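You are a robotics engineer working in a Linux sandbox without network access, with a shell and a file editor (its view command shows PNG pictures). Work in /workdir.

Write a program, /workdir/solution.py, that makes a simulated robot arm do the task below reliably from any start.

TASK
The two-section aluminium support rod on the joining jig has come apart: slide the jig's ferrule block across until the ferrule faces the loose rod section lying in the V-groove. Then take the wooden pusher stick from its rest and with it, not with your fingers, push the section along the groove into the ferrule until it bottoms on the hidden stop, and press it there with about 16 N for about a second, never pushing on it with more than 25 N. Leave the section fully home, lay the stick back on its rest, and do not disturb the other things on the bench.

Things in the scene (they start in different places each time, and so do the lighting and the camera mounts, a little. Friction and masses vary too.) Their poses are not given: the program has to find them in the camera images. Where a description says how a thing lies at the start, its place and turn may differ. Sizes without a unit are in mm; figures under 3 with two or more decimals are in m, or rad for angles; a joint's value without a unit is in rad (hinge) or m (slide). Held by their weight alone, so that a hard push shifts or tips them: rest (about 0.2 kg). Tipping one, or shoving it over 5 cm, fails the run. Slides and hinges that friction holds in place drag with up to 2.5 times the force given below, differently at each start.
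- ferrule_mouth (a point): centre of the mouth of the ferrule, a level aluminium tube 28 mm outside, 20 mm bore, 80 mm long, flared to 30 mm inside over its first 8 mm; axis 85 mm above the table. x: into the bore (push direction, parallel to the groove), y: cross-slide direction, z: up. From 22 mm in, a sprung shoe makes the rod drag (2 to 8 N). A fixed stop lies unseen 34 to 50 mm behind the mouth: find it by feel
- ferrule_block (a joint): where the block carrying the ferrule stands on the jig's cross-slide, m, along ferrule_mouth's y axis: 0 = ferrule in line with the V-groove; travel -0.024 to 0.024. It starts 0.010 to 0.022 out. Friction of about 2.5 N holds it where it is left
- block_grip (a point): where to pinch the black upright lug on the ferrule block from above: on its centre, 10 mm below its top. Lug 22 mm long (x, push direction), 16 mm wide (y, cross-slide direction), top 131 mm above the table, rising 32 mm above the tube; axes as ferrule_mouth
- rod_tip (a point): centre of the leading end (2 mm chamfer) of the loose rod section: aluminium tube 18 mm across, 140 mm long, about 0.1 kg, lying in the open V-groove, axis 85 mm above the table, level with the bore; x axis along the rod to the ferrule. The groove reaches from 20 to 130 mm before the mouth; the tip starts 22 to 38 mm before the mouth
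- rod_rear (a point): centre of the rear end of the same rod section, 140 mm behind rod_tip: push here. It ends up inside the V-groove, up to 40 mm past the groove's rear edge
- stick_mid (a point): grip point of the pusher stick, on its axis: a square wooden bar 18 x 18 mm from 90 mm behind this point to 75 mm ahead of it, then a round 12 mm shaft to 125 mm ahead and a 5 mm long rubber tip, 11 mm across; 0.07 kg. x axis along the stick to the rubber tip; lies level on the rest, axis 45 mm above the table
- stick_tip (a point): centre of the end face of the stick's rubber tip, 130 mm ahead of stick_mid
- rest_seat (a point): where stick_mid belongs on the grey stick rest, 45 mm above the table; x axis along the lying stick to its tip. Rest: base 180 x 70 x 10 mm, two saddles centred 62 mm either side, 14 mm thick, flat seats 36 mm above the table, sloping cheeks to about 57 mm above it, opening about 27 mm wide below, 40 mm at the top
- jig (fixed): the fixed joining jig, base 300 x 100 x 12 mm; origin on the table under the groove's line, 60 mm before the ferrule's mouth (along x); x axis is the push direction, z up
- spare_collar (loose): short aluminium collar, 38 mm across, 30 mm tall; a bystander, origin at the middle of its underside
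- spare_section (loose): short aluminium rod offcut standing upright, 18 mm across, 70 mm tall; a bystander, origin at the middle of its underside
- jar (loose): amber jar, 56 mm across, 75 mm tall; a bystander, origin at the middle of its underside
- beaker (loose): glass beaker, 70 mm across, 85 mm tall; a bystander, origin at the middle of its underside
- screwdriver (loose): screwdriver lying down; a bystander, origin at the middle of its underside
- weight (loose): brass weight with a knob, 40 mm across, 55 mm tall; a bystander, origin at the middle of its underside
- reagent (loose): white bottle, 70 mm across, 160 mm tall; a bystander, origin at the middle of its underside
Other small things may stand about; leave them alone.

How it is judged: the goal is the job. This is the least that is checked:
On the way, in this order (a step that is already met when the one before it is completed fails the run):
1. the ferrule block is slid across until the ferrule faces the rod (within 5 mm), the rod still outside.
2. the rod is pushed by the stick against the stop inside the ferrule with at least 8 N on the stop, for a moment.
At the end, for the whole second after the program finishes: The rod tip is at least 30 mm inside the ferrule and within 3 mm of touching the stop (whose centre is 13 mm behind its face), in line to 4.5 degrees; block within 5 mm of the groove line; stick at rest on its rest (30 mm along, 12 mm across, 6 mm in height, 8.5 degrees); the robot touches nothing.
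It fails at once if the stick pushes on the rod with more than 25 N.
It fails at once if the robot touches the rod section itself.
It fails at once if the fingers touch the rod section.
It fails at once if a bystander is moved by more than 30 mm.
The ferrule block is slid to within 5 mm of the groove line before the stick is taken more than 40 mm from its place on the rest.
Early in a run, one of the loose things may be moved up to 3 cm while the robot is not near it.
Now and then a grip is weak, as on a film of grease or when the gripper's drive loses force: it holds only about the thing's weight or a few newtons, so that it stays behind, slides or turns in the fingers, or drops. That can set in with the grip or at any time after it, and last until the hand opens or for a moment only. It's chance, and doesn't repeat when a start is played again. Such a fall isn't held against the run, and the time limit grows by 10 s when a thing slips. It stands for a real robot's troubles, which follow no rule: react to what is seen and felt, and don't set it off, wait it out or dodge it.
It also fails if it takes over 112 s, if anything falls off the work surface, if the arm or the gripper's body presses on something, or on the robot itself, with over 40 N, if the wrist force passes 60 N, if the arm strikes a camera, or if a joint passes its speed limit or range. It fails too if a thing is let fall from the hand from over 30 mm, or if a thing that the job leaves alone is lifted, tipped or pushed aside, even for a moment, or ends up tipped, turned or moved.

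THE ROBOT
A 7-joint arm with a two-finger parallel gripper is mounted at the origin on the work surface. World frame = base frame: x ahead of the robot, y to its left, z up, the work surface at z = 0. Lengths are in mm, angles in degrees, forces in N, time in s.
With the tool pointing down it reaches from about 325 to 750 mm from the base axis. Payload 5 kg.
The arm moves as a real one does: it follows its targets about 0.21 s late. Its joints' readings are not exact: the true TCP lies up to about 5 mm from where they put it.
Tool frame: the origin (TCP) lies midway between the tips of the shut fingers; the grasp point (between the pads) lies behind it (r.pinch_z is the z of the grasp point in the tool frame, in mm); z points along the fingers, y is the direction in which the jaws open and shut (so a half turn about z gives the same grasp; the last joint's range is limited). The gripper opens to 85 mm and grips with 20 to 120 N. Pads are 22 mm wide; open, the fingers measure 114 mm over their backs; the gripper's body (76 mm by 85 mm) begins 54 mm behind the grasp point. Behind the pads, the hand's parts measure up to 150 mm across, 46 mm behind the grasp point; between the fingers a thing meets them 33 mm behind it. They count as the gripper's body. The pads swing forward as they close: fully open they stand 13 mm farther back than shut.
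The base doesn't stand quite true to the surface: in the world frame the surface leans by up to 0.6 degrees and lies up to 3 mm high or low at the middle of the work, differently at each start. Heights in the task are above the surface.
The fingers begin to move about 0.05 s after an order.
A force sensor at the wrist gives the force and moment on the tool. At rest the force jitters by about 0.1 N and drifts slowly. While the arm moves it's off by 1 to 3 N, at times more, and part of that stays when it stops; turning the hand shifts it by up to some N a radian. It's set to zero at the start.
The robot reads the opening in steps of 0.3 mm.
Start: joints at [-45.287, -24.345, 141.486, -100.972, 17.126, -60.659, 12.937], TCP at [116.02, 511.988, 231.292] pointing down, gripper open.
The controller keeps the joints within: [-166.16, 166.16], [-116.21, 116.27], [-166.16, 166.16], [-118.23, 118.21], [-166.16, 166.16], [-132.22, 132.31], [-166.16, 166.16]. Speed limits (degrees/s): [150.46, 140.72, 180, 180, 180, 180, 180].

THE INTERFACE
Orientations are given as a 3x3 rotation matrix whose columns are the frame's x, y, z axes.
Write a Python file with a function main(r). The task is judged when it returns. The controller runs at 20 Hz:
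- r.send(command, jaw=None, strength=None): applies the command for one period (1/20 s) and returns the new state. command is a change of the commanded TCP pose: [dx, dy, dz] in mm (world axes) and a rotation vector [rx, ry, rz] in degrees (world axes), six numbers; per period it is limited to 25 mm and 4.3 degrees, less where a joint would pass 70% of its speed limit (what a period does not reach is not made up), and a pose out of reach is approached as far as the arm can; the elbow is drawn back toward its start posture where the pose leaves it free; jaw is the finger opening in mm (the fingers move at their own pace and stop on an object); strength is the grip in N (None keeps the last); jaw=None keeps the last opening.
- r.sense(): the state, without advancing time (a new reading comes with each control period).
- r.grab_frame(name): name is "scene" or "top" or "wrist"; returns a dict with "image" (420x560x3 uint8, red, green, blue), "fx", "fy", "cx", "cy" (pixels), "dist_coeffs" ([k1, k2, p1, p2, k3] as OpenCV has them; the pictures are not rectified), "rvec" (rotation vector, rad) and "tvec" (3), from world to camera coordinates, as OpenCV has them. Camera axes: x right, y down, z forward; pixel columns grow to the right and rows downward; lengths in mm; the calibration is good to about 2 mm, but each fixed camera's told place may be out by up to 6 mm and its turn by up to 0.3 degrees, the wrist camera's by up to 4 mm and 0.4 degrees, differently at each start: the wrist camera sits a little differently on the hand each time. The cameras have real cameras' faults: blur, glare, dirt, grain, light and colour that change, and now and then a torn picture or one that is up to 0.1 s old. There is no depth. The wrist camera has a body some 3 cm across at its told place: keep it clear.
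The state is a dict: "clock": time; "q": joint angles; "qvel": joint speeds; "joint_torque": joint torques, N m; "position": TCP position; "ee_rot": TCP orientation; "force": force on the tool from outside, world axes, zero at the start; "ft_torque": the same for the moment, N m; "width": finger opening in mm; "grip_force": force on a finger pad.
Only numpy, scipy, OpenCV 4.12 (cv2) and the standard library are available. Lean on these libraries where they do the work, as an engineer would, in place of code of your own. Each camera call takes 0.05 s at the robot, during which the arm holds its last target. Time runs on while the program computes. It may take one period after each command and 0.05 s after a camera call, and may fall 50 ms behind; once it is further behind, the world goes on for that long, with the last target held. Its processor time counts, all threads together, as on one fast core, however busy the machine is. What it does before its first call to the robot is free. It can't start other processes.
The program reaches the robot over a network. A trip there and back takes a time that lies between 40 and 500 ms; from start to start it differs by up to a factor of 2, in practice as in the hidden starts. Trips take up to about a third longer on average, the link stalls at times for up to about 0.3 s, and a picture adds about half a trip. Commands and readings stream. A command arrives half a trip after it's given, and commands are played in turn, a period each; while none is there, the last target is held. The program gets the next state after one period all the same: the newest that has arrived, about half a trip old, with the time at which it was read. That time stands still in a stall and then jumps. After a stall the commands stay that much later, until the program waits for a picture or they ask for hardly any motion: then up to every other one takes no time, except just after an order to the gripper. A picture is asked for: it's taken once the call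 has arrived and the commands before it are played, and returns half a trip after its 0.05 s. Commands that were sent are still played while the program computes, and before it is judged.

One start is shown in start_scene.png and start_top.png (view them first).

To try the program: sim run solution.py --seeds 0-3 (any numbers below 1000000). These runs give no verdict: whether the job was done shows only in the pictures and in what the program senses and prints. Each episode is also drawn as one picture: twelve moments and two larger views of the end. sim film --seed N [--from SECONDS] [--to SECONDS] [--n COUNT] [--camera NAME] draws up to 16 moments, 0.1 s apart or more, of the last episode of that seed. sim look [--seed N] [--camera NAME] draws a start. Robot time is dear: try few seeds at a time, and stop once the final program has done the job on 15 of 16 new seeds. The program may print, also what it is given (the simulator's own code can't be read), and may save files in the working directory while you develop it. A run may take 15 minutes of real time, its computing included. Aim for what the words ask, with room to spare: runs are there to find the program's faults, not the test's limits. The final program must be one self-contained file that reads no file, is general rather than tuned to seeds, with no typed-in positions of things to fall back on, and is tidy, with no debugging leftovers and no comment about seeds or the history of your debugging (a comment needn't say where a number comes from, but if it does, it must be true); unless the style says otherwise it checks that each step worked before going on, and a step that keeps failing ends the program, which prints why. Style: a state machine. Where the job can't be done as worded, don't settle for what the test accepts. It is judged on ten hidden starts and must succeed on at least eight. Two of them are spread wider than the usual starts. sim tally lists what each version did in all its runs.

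View /workdir/start_scene.png

View /workdir/start_top.png

```bash
cd /workdir; ls -la; sim --help; sim run --help; sim look --help; sim film --help; nproc; python3 -V
```

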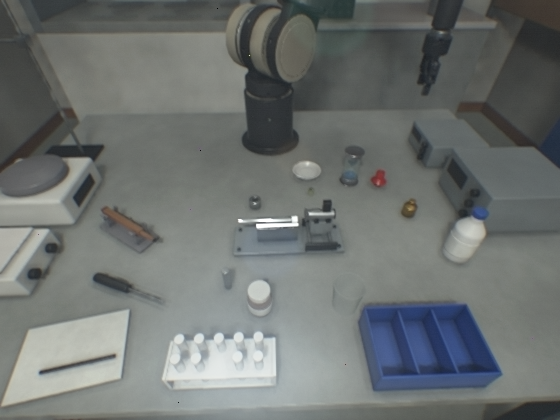

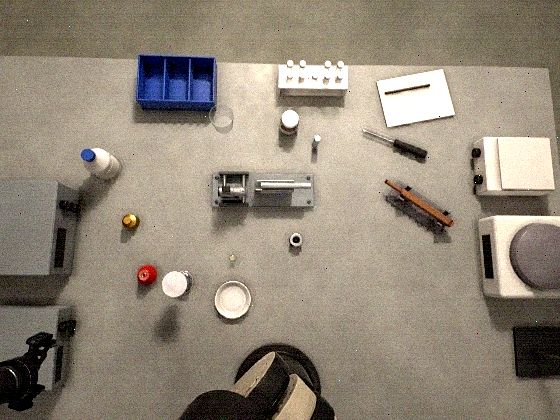

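```text
total 776
drwxr-xr-x  3 agent agent   4096 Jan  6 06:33 .
drwxr-xr-x 23 root  root    4096 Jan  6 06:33 ..
drwxr-xr-x  2 agent agent   4096 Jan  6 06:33 pics
-rw-r--r--  1 agent agent 259109 Jan  1  1970 start_scene.png
-rw-r--r--  1 agent agent 519205 Jan  1  1970 start_top.png
usage: sim [-h] {run,look,film,tally} ...

positional arguments:
  {run,look,film,tally}

options:
  -h, --help            show this help message and exit
usage: sim run [-h] [--seeds SEEDS] [--film] program

positional arguments:
  program

options:
  -h, --help     show this help message and exit
  --seeds SEEDS
  --film
usage: sim look [-h] [--seed SEED] [--camera CAMERA]

options:
  -h, --help       show this help message and exit
  --seed SEED
  --camera CAMERA
usage: sim film [-h] [--seed SEED] [--from START] [--to STOP] [--n N]
                [--camera CAMERA]

options:
  -h, --help       show this help message and exit
  --seed SEED
  --from START
  --to STOP
  --n N
  --camera CAMERA
4
Python 3.13.15
```

```bash
cd /workdir; for s in 0 1 2 3; do sim look --seed $s; done; sim look --seed 0 --camera wrist; sim look --seed 0 --camera top;  ls -la pics; sim tally
```

```text
picture: /workdir/pics/look_1.png
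picture: /workdir/pics/look_2.png
picture: /workdir/pics/look_3.png
picture: /workdir/pics/look_4.png
picture: /workdir/pics/look_5.png
picture: /workdir/pics/look_6.png
total 1652
drwxr-xr-x 2 agent agent   4096 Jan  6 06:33 .
drwxr-xr-x 3 agent agent   4096 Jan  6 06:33 ..
-rw-r--r-- 1 agent agent 448919 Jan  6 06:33 look_1.png
-rw-r--r-- 1 agent agent 262196 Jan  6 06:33 look_2.png
-rw-r--r-- 1 agent agent 238296 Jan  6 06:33 look_3.png
-rw-r--r-- 1 agent agent 240332 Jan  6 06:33 look_4.png
-rw-r--r-- 1 agent agent 203349 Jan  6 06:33 look_5.png
-rw-r--r-- 1 agent agent 277102 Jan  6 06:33 look_6.png
no runs yet
```

```bash
cd /workdir; python3 -c "
import cv2,numpy as np
ims=[cv2.imread(f'pics/look_{i}.png') for i in range(1,7)]
print([i.shape for i in ims])
cv2.imwrite('m.png',np.vstack([np.hstack(ims[:3]),np.hstack(ims[3:])]))"
```

View /workdir/m.png

```text
[(420, 560, 3), (420, 560, 3), (420, 560, 3), (420, 560, 3), (420, 560, 3), (420, 560, 3)]
```

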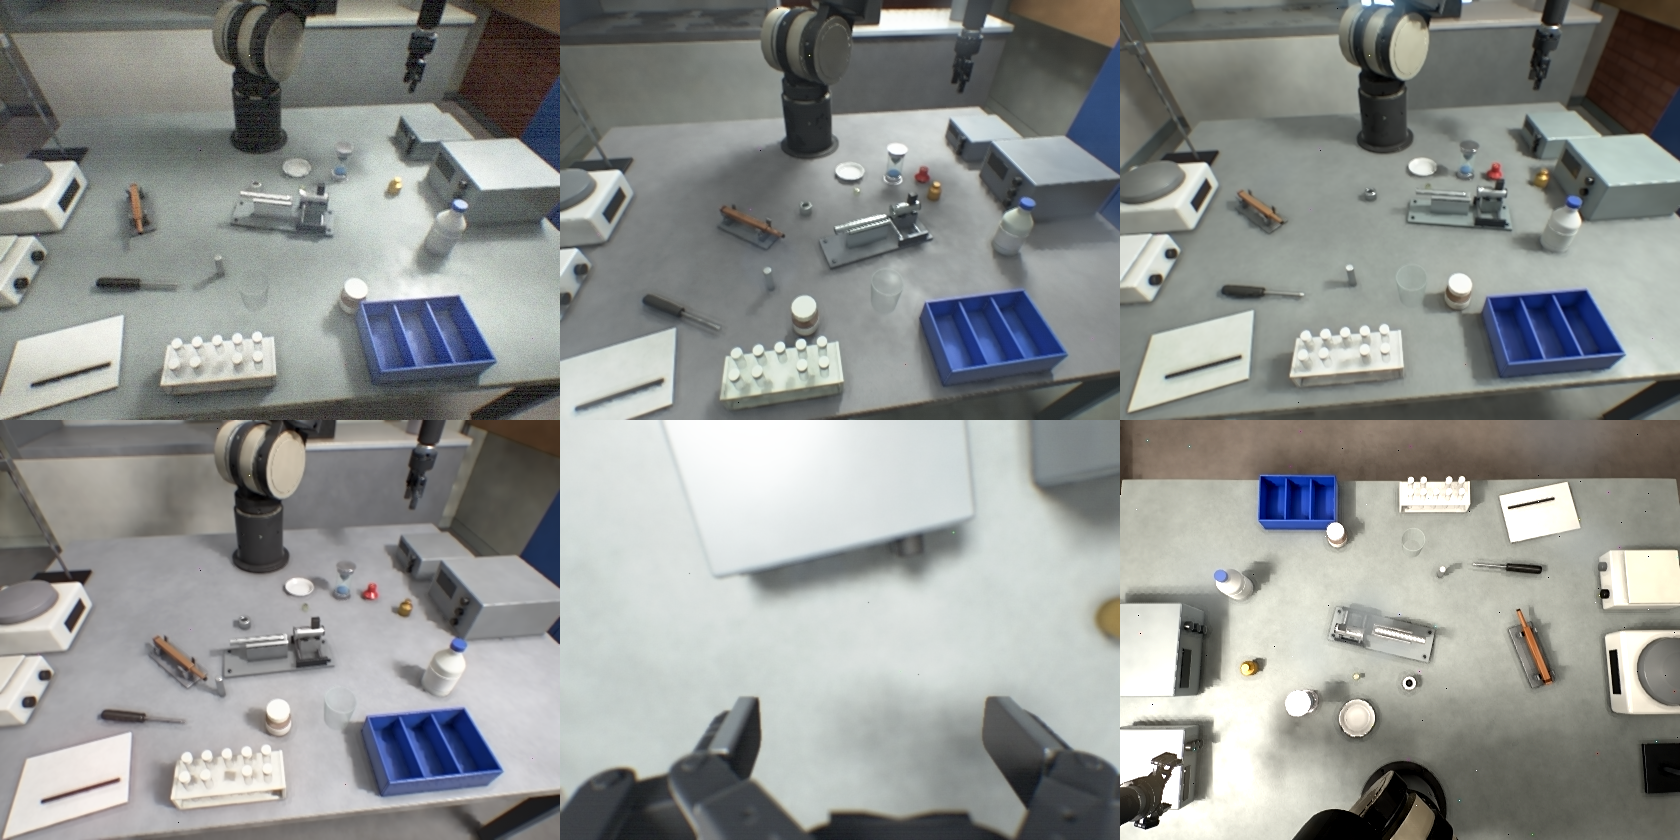

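```bash
cd /workdir; mkdir -p d; cat > ex1.py <<'E'
import numpy as np, cv2, pickle, time
from scipy.spatial.transform import Rotation as Ro
np.set_printoptions(precision=3,suppress=True)
def main(r):
    s=r.sense(); print(s, r.pinch_z, [a for a in dir(r) if not a.startswith('_')])
    out=[]
    for n in ['scene','top','wrist']:
        f=r.grab_frame(n); out.append((n,f,r.sense()))
        R=cv2.Rodrigues(np.array(f['rvec'],float))[0]; c=-R.T@np.array(f['tvec'])
        print(n,{k:v for k,v in f.items() if k!='image'},c,R.T,r.sense()['clock'])
    Rt=np.array(s['ee_rot']);print('cam in tool',Rt.T@(c-s['position']),Rt.T@R.T)
    pickle.dump(out,open('d/ex1.pkl','wb'))
E
sim run ex1.py --seeds 0; ls pics d
```

```text
seed 0: ran (2.33 s)
  peaks (forces smoothed over 0.04 s; joint_speed as a share of its limit): {'wrist_N': 0.03, 'joint_speed': 0.0}
  printed:
    {'clock': 0.0, 'q': array([ -45.287,  -24.37 ,  141.496, -100.995,   17.128,  -60.66 ,
             12.938]), 'qvel': array([-0.147, -0.063, -0.117, -0.015,  0.069,  0.262,  0.023]), 'joint_torque': array([ -0.155,  55.259, -11.385,  23.167,  -1.457,  -0.064,   0.046]), 'position': array([116.036, 511.727, 231.036]), 'ee_rot': array([[ 0.221,  0.975,  0.   ],
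           [ 0.975, -0.221, -0.001],
           [-0.001,  0.   , -1.   ]]), 'force': array([0., 0., 0.]), 'ft_torque': array([-0.003, -0.002, -0.005]), 'grip_force': 0.0, 'width': 85.51400000000001} -18.700000000000003 ['Unreachable', 'grab_frame', 'pinch_z', 'send', 'sense']
    scene {'fx': 305.08333333333337, 'fy': 305.08333333333337, 'cx': 279.7916666666667, 'cy': 209.79166666666666, 'dist_coeffs': array([0., 0., 0., 0., 0.]), 'rvec': array([ 1.805,  1.663, -0.693]), 'tvec': array([ -87.844, -285.904, 1251.403])} [1101.252  -15.299  665.189] [[ 0.087  0.693 -0.716]
     [ 0.996 -0.052  0.07 ]
     [ 0.011 -0.719 -0.695]] 0.2667
    top {'fx': 424.375, 'fy': 424.375, 'cx': 271.625, 'cy': 191.5625, 'dist_coeffs': array([ 0.16, -0.22,  0.  ,  0.  ,  0.  ]), 'rvec': array([ 2.126, -2.142,  0.173]), 'tvec': array([  32.06 ,  533.272, 1178.532])} [ 332.783   24.837 1250.193] [[-0.007 -0.986  0.164]
     [-1.     0.008  0.003]
     [-0.004 -0.164 -0.986]] 0.5833
    wrist {'fx': 369.36666666666673, 'fy': 369.36666666666673, 'cx': 276.93333333333334, 'cy': 209.61666666666667, 'dist_coeffs': array([0.043, 0.   , 0.   , 0.   , 0.   ]), 'rvec': array([-2.848,  0.319,  0.044]), 'tvec': array([ 11.737, 469.269, 521.463])} [119.761 582.044 373.036] [[ 0.975 -0.213 -0.06 ]
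     [-0.221 -0.938 -0.267]
     [ 0.     0.274 -0.962]] 0.9417
    cam in tool [  69.297  -11.841 -142.057] [[-0.    -0.962 -0.273]
     [ 1.    -0.    -0.   ]
     [ 0.    -0.273  0.962]]
1 run
d:
ex1.pkl

pics:
look_1.png
look_2.png
look_3.png
look_4.png
look_5.png
look_6.png
```

```bash
cd /workdir; cat > lib.py <<'E'
import numpy as np, cv2, pickle, time
from scipy.spatial.transform import Rotation as Ro
np.set_printoptions(precision=2,suppress=True,linewidth=160)
def down(yaw,tilt=0):
    return (Ro.from_euler('z',yaw,degrees=True)*Ro.from_euler('x',180,degrees=True)*Ro.from_euler('y',tilt,degrees=True)).as_matrix()
def back(f,uv,z):
    K=np.array([[f['fx'],0,f['cx']],[0,f['fy'],f['cy']],[0,0,1]])
    n=cv2.undistortPoints(np.array(uv,float).reshape(-1,1,2),K,np.array(f['dist_coeffs'])).reshape(-1,2)
    R=cv2.Rodrigues(np.array(f['rvec'],float))[0]; c=-R.T@np.array(f['tvec'])
    d=np.c_[n,np.ones(len(n))]@R
    return c+d*((z-c[2])/d[:,2])[:,None]
def proj(f,P):
    K=np.array([[f['fx'],0,f['cx']],[0,f['fy'],f['cy']],[0,0,1]])
    return cv2.projectPoints(np.array(P,float).reshape(-1,3),np.array(f['rvec']),np.array(f['tvec']),K,np.array(f['dist_coeffs']))[0].reshape(-1,2)
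class A:
    def __init__(s,r):
        s.r=r; st=r.sense(); s.p=np.array(st['position']); s.R=np.array(st['ee_rot']); s.log=[]
    def step(s,p,R,**k):
        st=s.r.send(list(p-s.p)+list(Ro.from_matrix(R@s.R.T).as_rotvec(degrees=True)),**k); s.p=p;s.R=R; s.log.append((p,R,st)); return st
    def move(s,p,R,v=250,w=60):
        p=np.array(p,float);p0,R0=s.p,s.R; rv=Ro.from_matrix(R@R0.T).as_rotvec()
        T=max(1.5*np.linalg.norm(p-p0)/v,1.5*np.degrees(np.linalg.norm(rv))/w,.4); n=int(T*20)+1
        for i in range(1,n+1):
            u=i/n;u=u*u*(3-2*u); s.step(p0+u*(p-p0),Ro.from_rotvec(u*rv).as_matrix()@R0)
    def wait(s,t,**k):
        for i in range(int(t*20)): st=s.step(s.p,s.R,**k)
        return st
E
python3 -c "
from lib import *
o=pickle.load(open('d/ex1.pkl','rb'))
f=o[1][1]
print(back(f,[[254,211],[304,221],[225,205]],85)); print(back(f,[[399,190],[428,263]],45))
cv2.imwrite('m.png',cv2.resize(f['image'][140:300,180:460,::-1],None,fx=5,fy=5,interpolation=cv2.INTER_CUBIC))"
```

View /workdir/m.png

```text
[[472.68  76.95  85.  ]
 [444.04 -60.43  85.  ]
 [490.07 157.05  85.  ]]
[[ 534.98 -334.07   45.  ]
 [ 331.23 -399.63   45.  ]]
```

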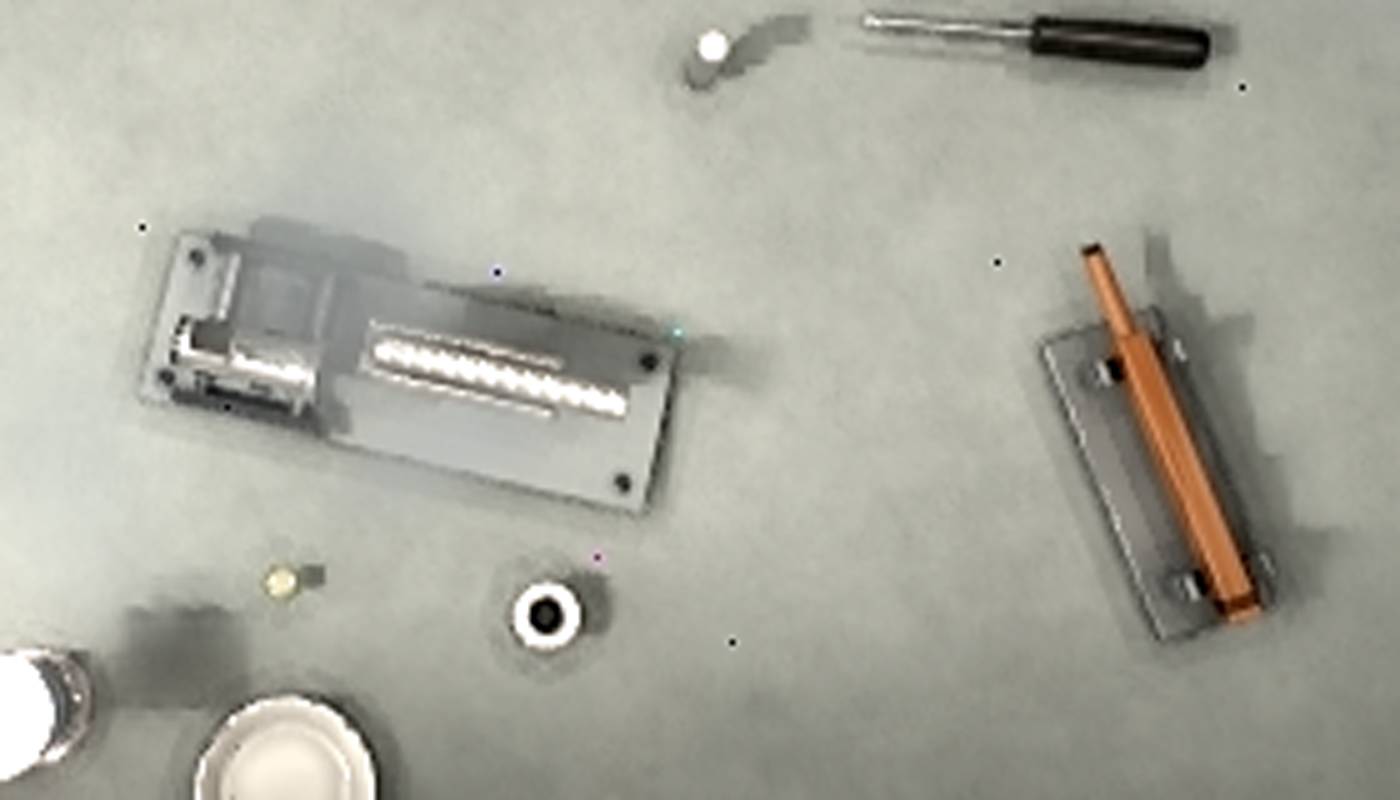

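```bash
cd /workdir; cat > ex2.py <<'E'
import sys; sys.path.insert(0,'/workdir')
from lib import *
def main(r):
    a=A(r); out=[]
    def shot(p,yaw,tilt=0,cams=('wrist',)):
        a.move(p,down(yaw,tilt)); st=a.wait(1.2)
        for c in cams: out.append((c,r.grab_frame(c),r.sense()))
        print(round(st['clock'],2),p,yaw,st['position']-p,np.degrees(Ro.from_matrix(st['ee_rot']@a.R.T).as_rotvec()),st['q'],st['force'])
    h=78; u=np.array([np.cos(np.radians(h)),np.sin(np.radians(h)),0]);v=np.array([-u[1],u[0],0]); o=np.array([467,50,0]); z=np.array([0,0,1])
    shot([330,300,320],60)
    shot(o+z*330,h)
    shot(o+z*220+u*20,h)
    shot(o+z*180+u*100,h)
    shot(o+z*180-u*60,h)
    shot(o+z*150-u*220,h,25)
    shot(o+z*220,h-90)
    shot(o+z*190-v*-100+u*60,h-90,30,('wrist','scene'))
    s=np.array([410,-372,0])
    shot(s+z*250,18)
    shot(s+z*150,18)
    shot(s+z*150,108)
    pickle.dump((out,a.log),open('d/ex2.pkl','wb'))
E
sim run ex2.py --seeds 0; python3 -c "
from lib import *
o,_=pickle.load(open('d/ex2.pkl','rb'))
ims=[f['image'][...,::-1] for c,f,s in o]
cv2.imwrite('m.png',np.vstack([np.hstack(ims[i:i+3]) for i in range(0,12,3)]))"
```

View /workdir/m.png

```text
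seed 0: ran (35.06 s)
  peaks (forces smoothed over 0.04 s; joint_speed as a share of its limit): {'wrist_N': 1.53, 'joint_speed': 0.72}
  printed:
    3.01 [330, 300, 320] 60 [-0.04  0.26  0.26] [ 0.04 -0.    0.01] [ -68.05    6.31  148.83 -109.49   -3.36  -75.9    21.74] [ 0.54 -0.1  -0.2 ]
    6.31 [467  50 330] 78 [-0.03  0.27  0.29] [0.05 0.01 0.01] [ -99.75    1.76  138.69 -104.65   -1.15  -76.65  -38.8 ] [-0.2   0.18 -0.42]
    8.57 [471.16  69.56 220.  ] 78 [-0.02  0.22  0.15] [0.01 0.02 0.  ] [-107.89  -14.56  142.8  -113.07   10.63  -55.71  -48.25] [-0.29 -0.02  0.14]
    10.7 [487.79 147.81 180.  ] 78 [0.07 0.3  0.31] [ 0.06  0.   -0.01] [-107.66  -25.89  146.65 -107.69   17.9   -51.59  -47.63] [0.11 0.21 0.12]
    13.26 [454.53  -8.69 180.  ] 78 [0.82 0.57 0.48] [ 0.05 -0.04 -0.01] [-108.85  -26.46  125.73 -117.93   28.45  -49.48  -77.45] [0.13 0.07 0.02]
    15.84 [ 421.26 -165.19  150.  ] 78 [-0.24  0.67 -0.06] [0.03 0.08 0.02] [-165.07  -35.93  142.42 -105.93   54.48  -61.84 -130.26] [0.1  0.21 0.84]
    19.76 [467  50 220] -12 [-0.    0.53  0.24] [ 0.03 -0.04 -0.01] [-106.04  -57.31   95.9  -105.34   59.3   -76.9   -14.05] [ 2.02 -2.48 -0.14]
    22.15 [381.66 129.48 190.  ] -12 [ 30.63 -60.8   32.94] [ 5.65 15.17 -6.77] [-119.1   -98.5    47.22 -117.93   87.41 -121.13  -33.  ] [ 1.59 -2.82  0.52]
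    27.23 [ 410 -372  250] 18 [ 16.54 -32.39  29.22] [-7.39 14.08 -7.43] [-166.11  -54.92  117.09  -70.42   32.8   -87.01  -53.25] [ 1.75 -1.71 -0.96]
    29.48 [ 410 -372  150] 18 [ 16.72 -32.32  29.44] [-7.38 14.04 -7.41] [-165.52  -61.12  120.76  -78.78   37.57  -74.99  -55.19] [ 1.72 -1.82 -0.71]
    33.27 [ 410 -372  150] 108 [ 16.67 -32.34  29.39] [-14.05  -7.37  -7.42] [-156.4   -31.23  135.63 -113.39   16.07  -33.93 -127.6 ] [-0.95  0.02 -0.33]
seed 0 drawn, picture: /workdir/pics/film_2_0.png
1 run
```

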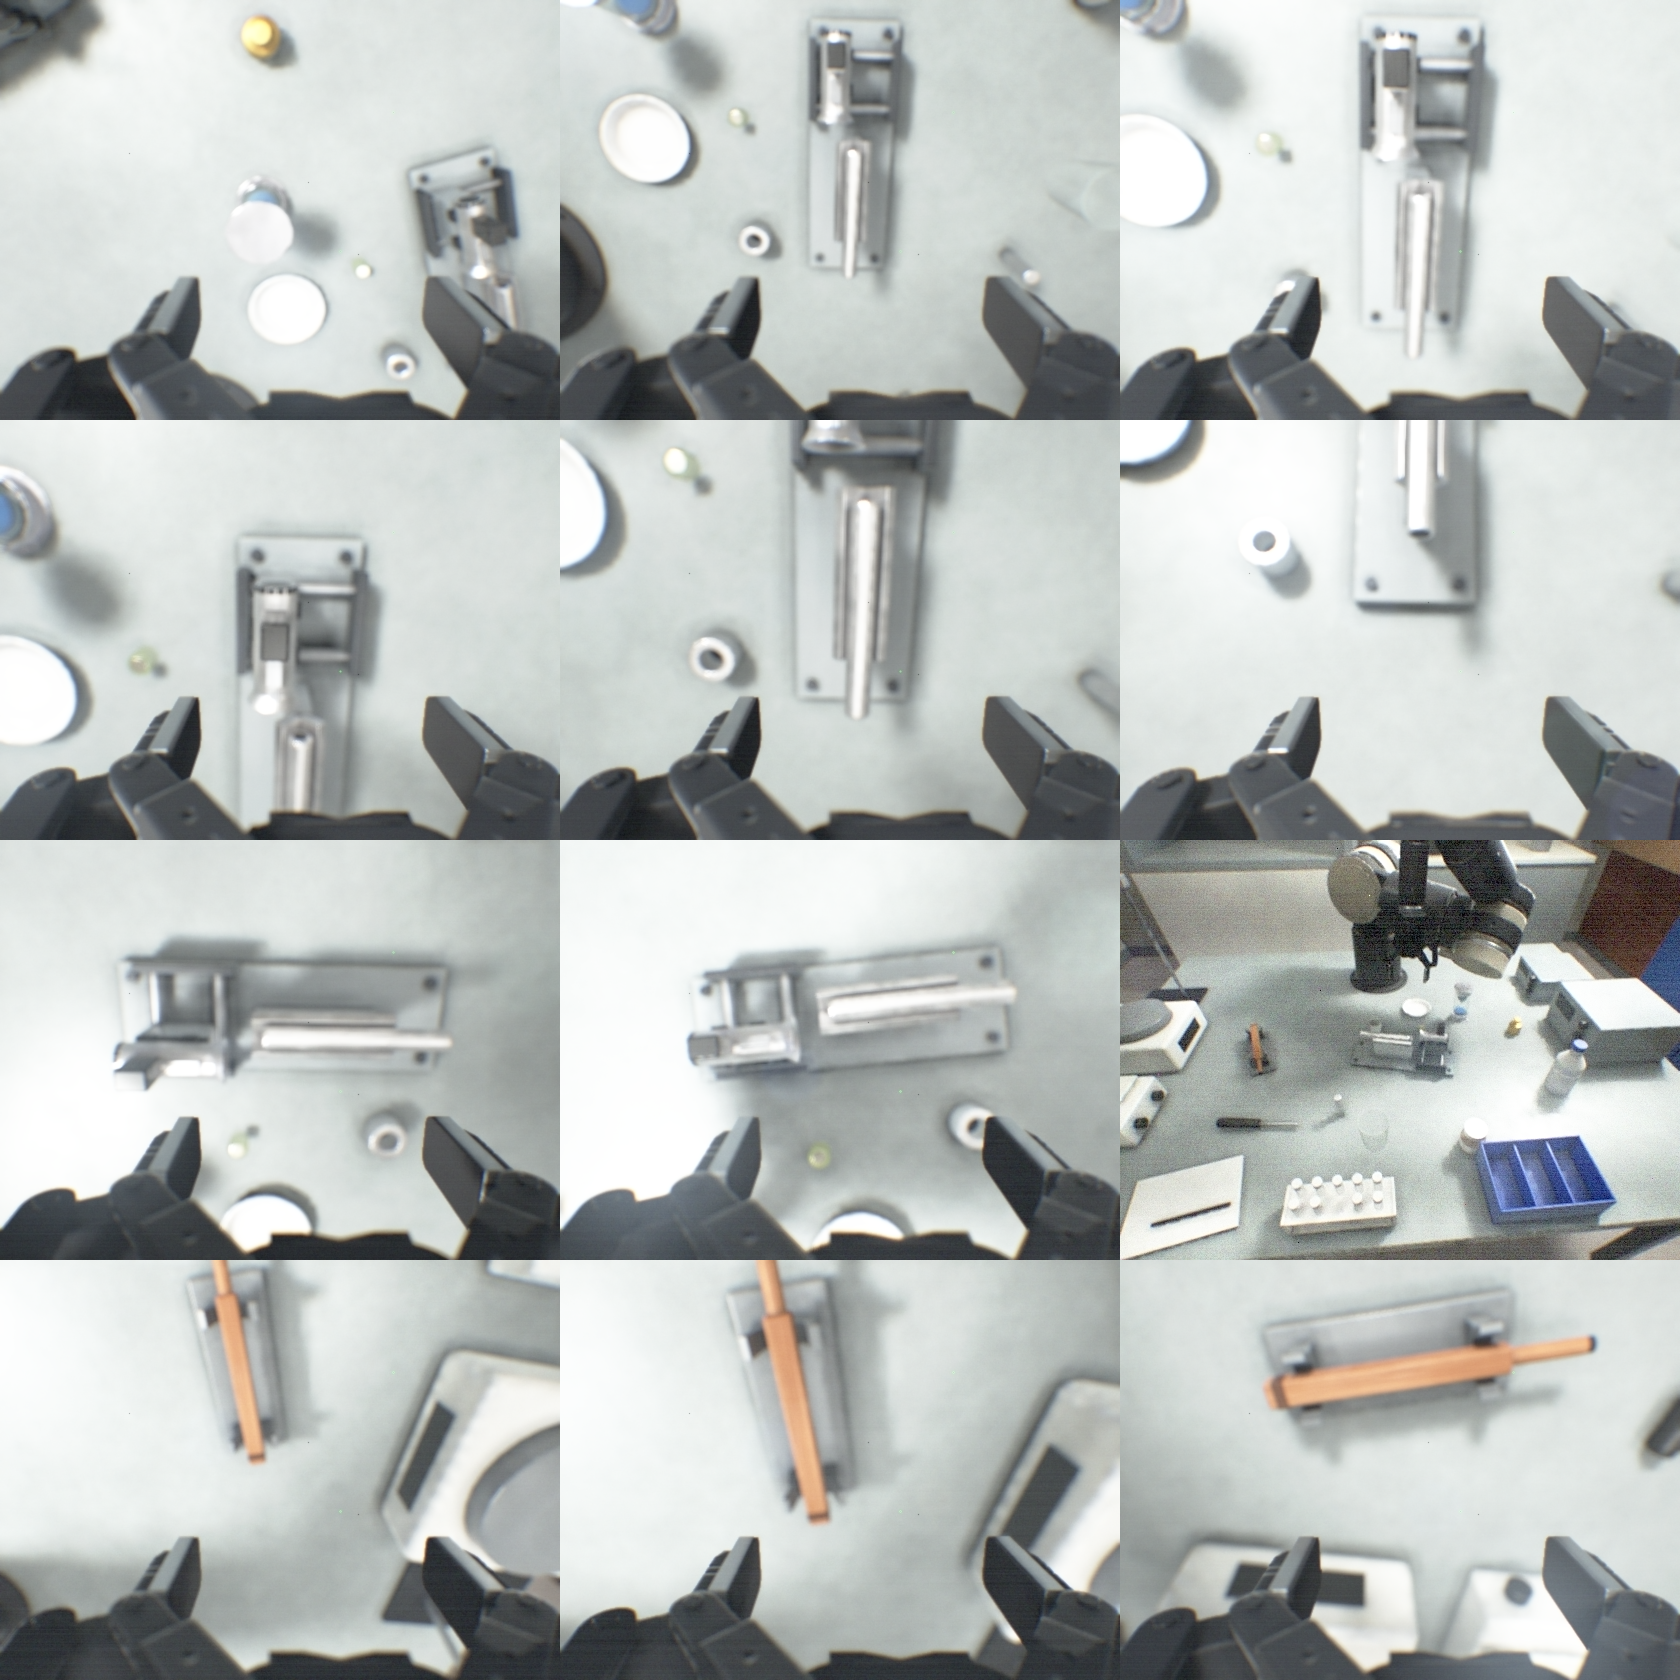

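View /workdir/pics/film_2_0.png

```bash
cd /workdir; cat > fk.py <<'E'
from lib import *
from scipy.optimize import least_squares
o,log=pickle.load(open('d/ex2.pkl','rb'))
Q=np.radians([l[2]['q'] for l in log])[::4];P=np.array([l[2]['position'] for l in log])[::4];RR=np.array([l[2]['ee_rot'] for l in log])[::4]
import itertools
def fk(Q,ax,pts,p0,R0):
    R=np.tile(np.eye(3),(len(Q),1,1));t=np.zeros((len(Q),3))
    for i in range(7):
        Ri=Ro.from_rotvec(Q[:,i:i+1]*ax[i]).as_matrix()
        t=t+np.einsum('nij,nj->ni',R,pts[i]-Ri@pts[i]); R=R@Ri
    return t+R@p0,R@R0
best=[]
for b in [(0,1,0),(1,0,0)]:
 for sg in itertools.product([1,-1],repeat=7):
  ax=np.array([(0,0,1),b,(0,0,1),b,(0,0,1),b,(0,0,1)],float)*np.array(sg)[:,None]
  _,R=fk(Q,ax,np.zeros((7,3)),np.zeros(3),np.eye(3))
  E=Ro.from_matrix(R.transpose(0,2,1)@RR); m=E.mean()
  best.append((np.degrees((E*m.inv()).magnitude()).mean(),b,sg,ax,m.as_matrix()))
best.sort(key=lambda x:x[0])
for e,b,sg,ax,R0 in best[:6]:
  def res(x): return np.r_[(fk(Q,ax,x[:21].reshape(7,3),x[21:],R0)[0]-P).ravel(),1e-4*x]
  s=least_squares(res,np.zeros(24)); print(e,b,sg,np.sqrt(np.mean(s.fun**2)))
  if e<1: print(s.x.reshape(8,3),R0)
E
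python3 fk.py
```

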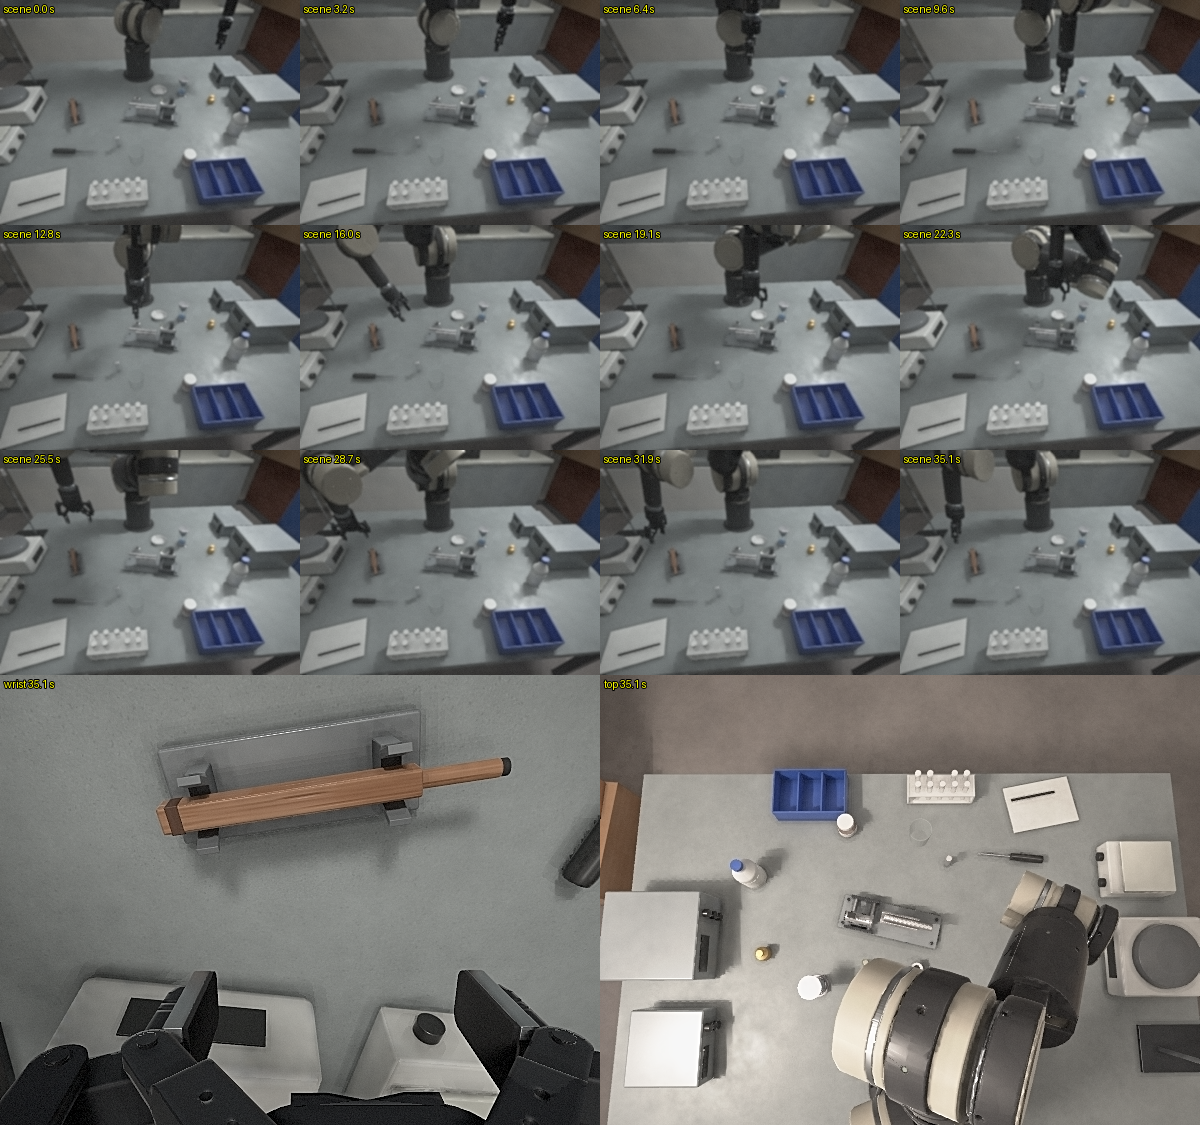

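```text
1.5355199981947597e-14 (0, 1, 0) (1, 1, 1, -1, 1, -1, 1) 0.009612262842269518
[[  -0.     -0.     -0.  ]
 [  -0.     -0.    362.65]
 [  -0.    110.5     0.  ]
 [   0.     -0.    783.83]
 [  -0.     14.83    0.  ]
 [  -0.      0.   1124.06]
 [  -0.    -54.37   -0.  ]
 [  -0.    -54.37 1496.97]] [[-1.  0. -0.]
 [-0. -1. -0.]
 [-0.  0.  1.]]
11.36577639183 (1, 0, 0) (1, 1, 1, -1, 1, -1, 1) 39.55001206459607
11.365776391830037 (1, 0, 0) (1, -1, 1, 1, 1, 1, 1) 48.594895384009035
15.77979805778121 (0, 1, 0) (1, -1, 1, 1, 1, 1, 1) 27.12550956873682
32.93239949185991 (1, 0, 0) (1, -1, 1, -1, -1, 1, -1) 43.22755353022604
33.358456095962524 (0, 1, 0) (1, 1, 1, 1, -1, -1, -1) 18.896449083869328
```

```bash
cd /workdir; sim film --seed 0 --from 8.6 --to 16 --n 4 --camera wrist; sim film --seed 0 --from 10.8 --to 10.9 --n 1 --camera wrist;  sim film --seed 0 --from 19.8 --to 22.2 --n 2 --camera wrist; python3 -c "
import cv2,glob
for f in sorted(glob.glob('pics/film*')): print(f,cv2.imread(f).shape)"
```

```text
picture: /workdir/pics/part_0_0.png
picture: /workdir/pics/part_1_0.png
picture: /workdir/pics/part_2_0.png
pics/film_2_0.png (1125, 1200, 3)
```

View /workdir/pics/part_0_0.png

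View /workdir/pics/part_1_0.png

View /workdir/pics/part_2_0.png

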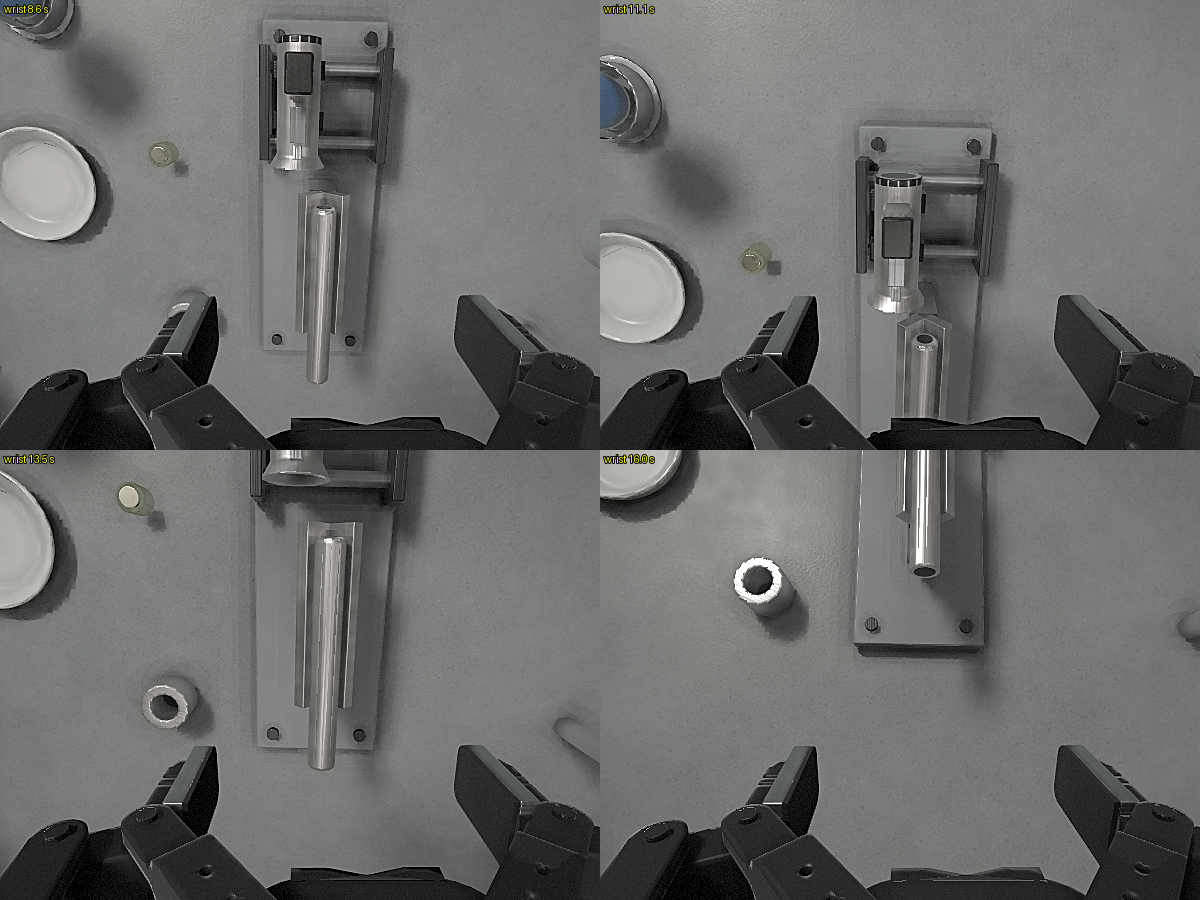

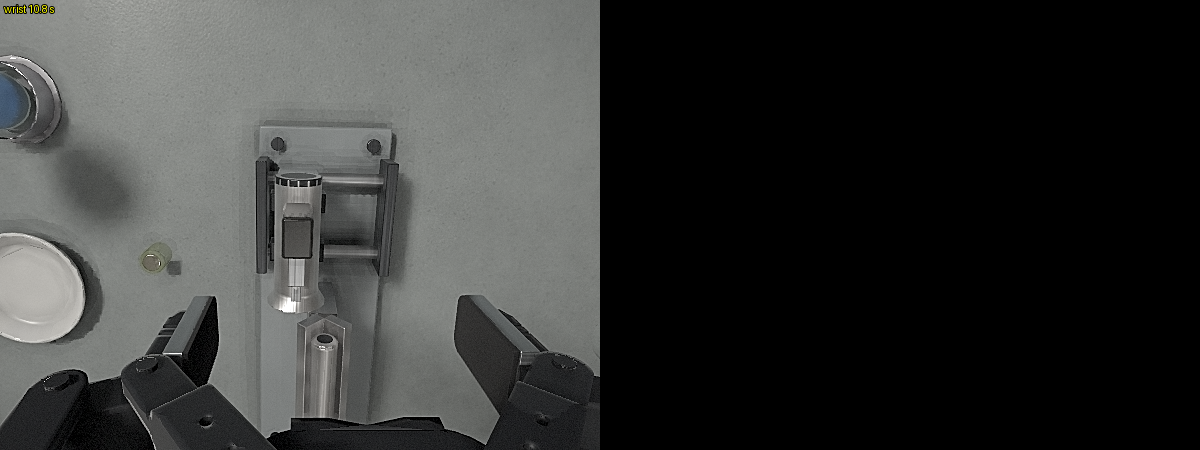

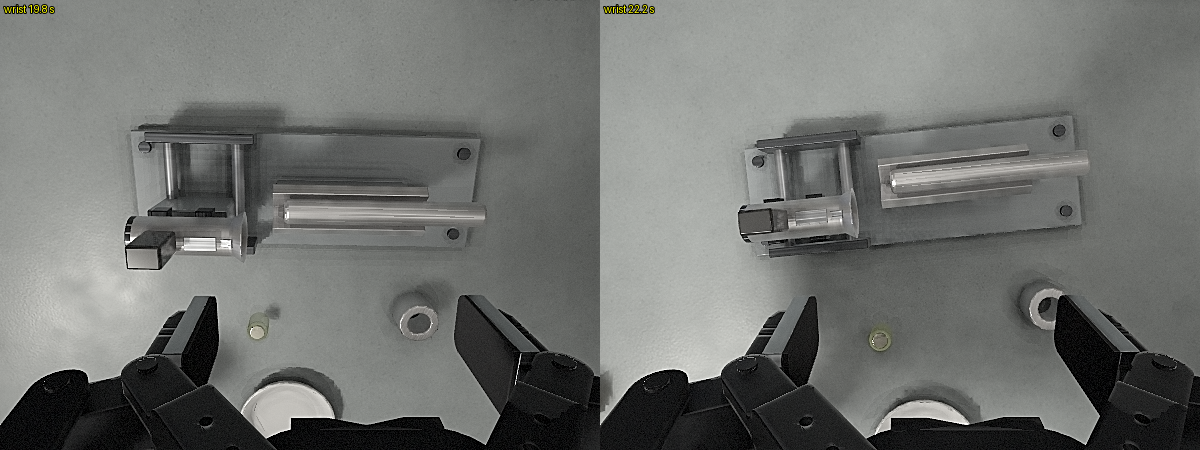

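```bash
cd /workdir; cat > tri.py <<'E'
from lib import *
from scipy.optimize import least_squares
o,_=pickle.load(open('d/ex2.pkl','rb'))
F=[f for c,f,s in o]
def blob(f,uv):
    g=f['image'].mean(2).astype(np.float32); d=cv2.GaussianBlur(g,(0,0),6)-cv2.GaussianBlur(g,(0,0),2.5)
    u,v=map(int,uv); w=d[v-5:v+6,u-5:u+6]; j,i=np.unravel_index(w.argmax(),w.shape); u+=i-5;v+=j-5
    q=lambda a,b,c:.5*(a-c)/(a-2*b+c)
    return np.array([u+q(*d[v,u-1:u+2]),v+q(*d[v-1:v+2,u])])
obs={'FL':{1:(260,33),2:(259,34),3:(258,135),7:(146,144)},'FR':{1:(327,34),2:(344,36),3:(347,137),6:(134,134)},
'RL':{1:(259,258),2:(256,317),4:(252,264),5:(251,163),6:(421,218),7:(432,196)},'RR':{1:(316,258),2:(325,318),4:(333,265),5:(339,163),6:(430,144),7:(426,121)}}
obs['FR'][7]=obs['FL'].pop(7)
P={}
for k,ob in obs.items():
    ob={i:blob(F[i],uv) for i,uv in ob.items()}
    s=least_squares(lambda x:np.concatenate([proj(F[i],x)[0]-uv for i,uv in ob.items()]),[460,50,10]); print(k,s.x,s.fun); P[k]=s.x
for a,b in [('FL','FR'),('RL','RR'),('FL','RL'),('FR','RR')]: print(np.linalg.norm(P[a]-P[b]))
c=np.mean(list(P.values()),0); d=P['FL']+P['FR']-P['RL']-P['RR']; h=np.arctan2(d[1],d[0]); print(c,np.degrees(h))
def rect(f,z,s=4):
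    X,Y=np.meshgrid(np.arange(-170,170,1/s),np.arange(70,-70,-1/s))
    W=np.stack([c[0]+X*np.cos(h)-Y*np.sin(h),c[1]+X*np.sin(h)+Y*np.cos(h),0*X+z+c[2]-15],-1)
    uv=proj(f,W).reshape(*X.shape,2).astype(np.float32)
    im=cv2.remap(f['image'][...,::-1],uv,None,cv2.INTER_CUBIC)
    for x in range(-160,170,20): cv2.line(im,((x+170)*s,0),((x+170)*s,12),(0,0,255)); cv2.putText(im,str(x),((x+170)*s,24),0,.4,(0,0,255))
    for y in range(-60,70,10): cv2.line(im,(0,(70-y)*s),(12,(70-y)*s),(0,0,255)); cv2.putText(im,str(y),(14,(70-y)*s),0,.4,(0,0,255))
    return im
cv2.imwrite('m.png',np.vstack([rect(F[2],12),rect(F[4],88),rect(F[3],131)]))
E
python3 tri.py
```

View /workdir/m.png

```text
FL [471.55 198.38  21.79] [ 0.28  0.67 -0.72 -0.51  0.48  0.  ]
FR [539.54 182.61  11.48] [-1.81  1.01 -2.82  1.77 -1.93 -0.37 -1.24 -2.64 -2.26 -3.8 ]
RL [404.82 -70.57   7.27] [-0.1   1.16 -0.6  -0.19 -2.14 -0.31 -3.4  -0.43  0.87 -2.31 -1.22 -4.51]
RR [475.57 -85.46  10.59] [-0.82  1.23 -1.37  0.14 -2.99 -0.44 -2.21 -0.77  1.08 -2.86 -1.45 -4.25]
70.55080349657813
72.3783574741442
277.48627348239467
275.59228524258594
[472.87  56.24  12.78] 76.32028128946494
```

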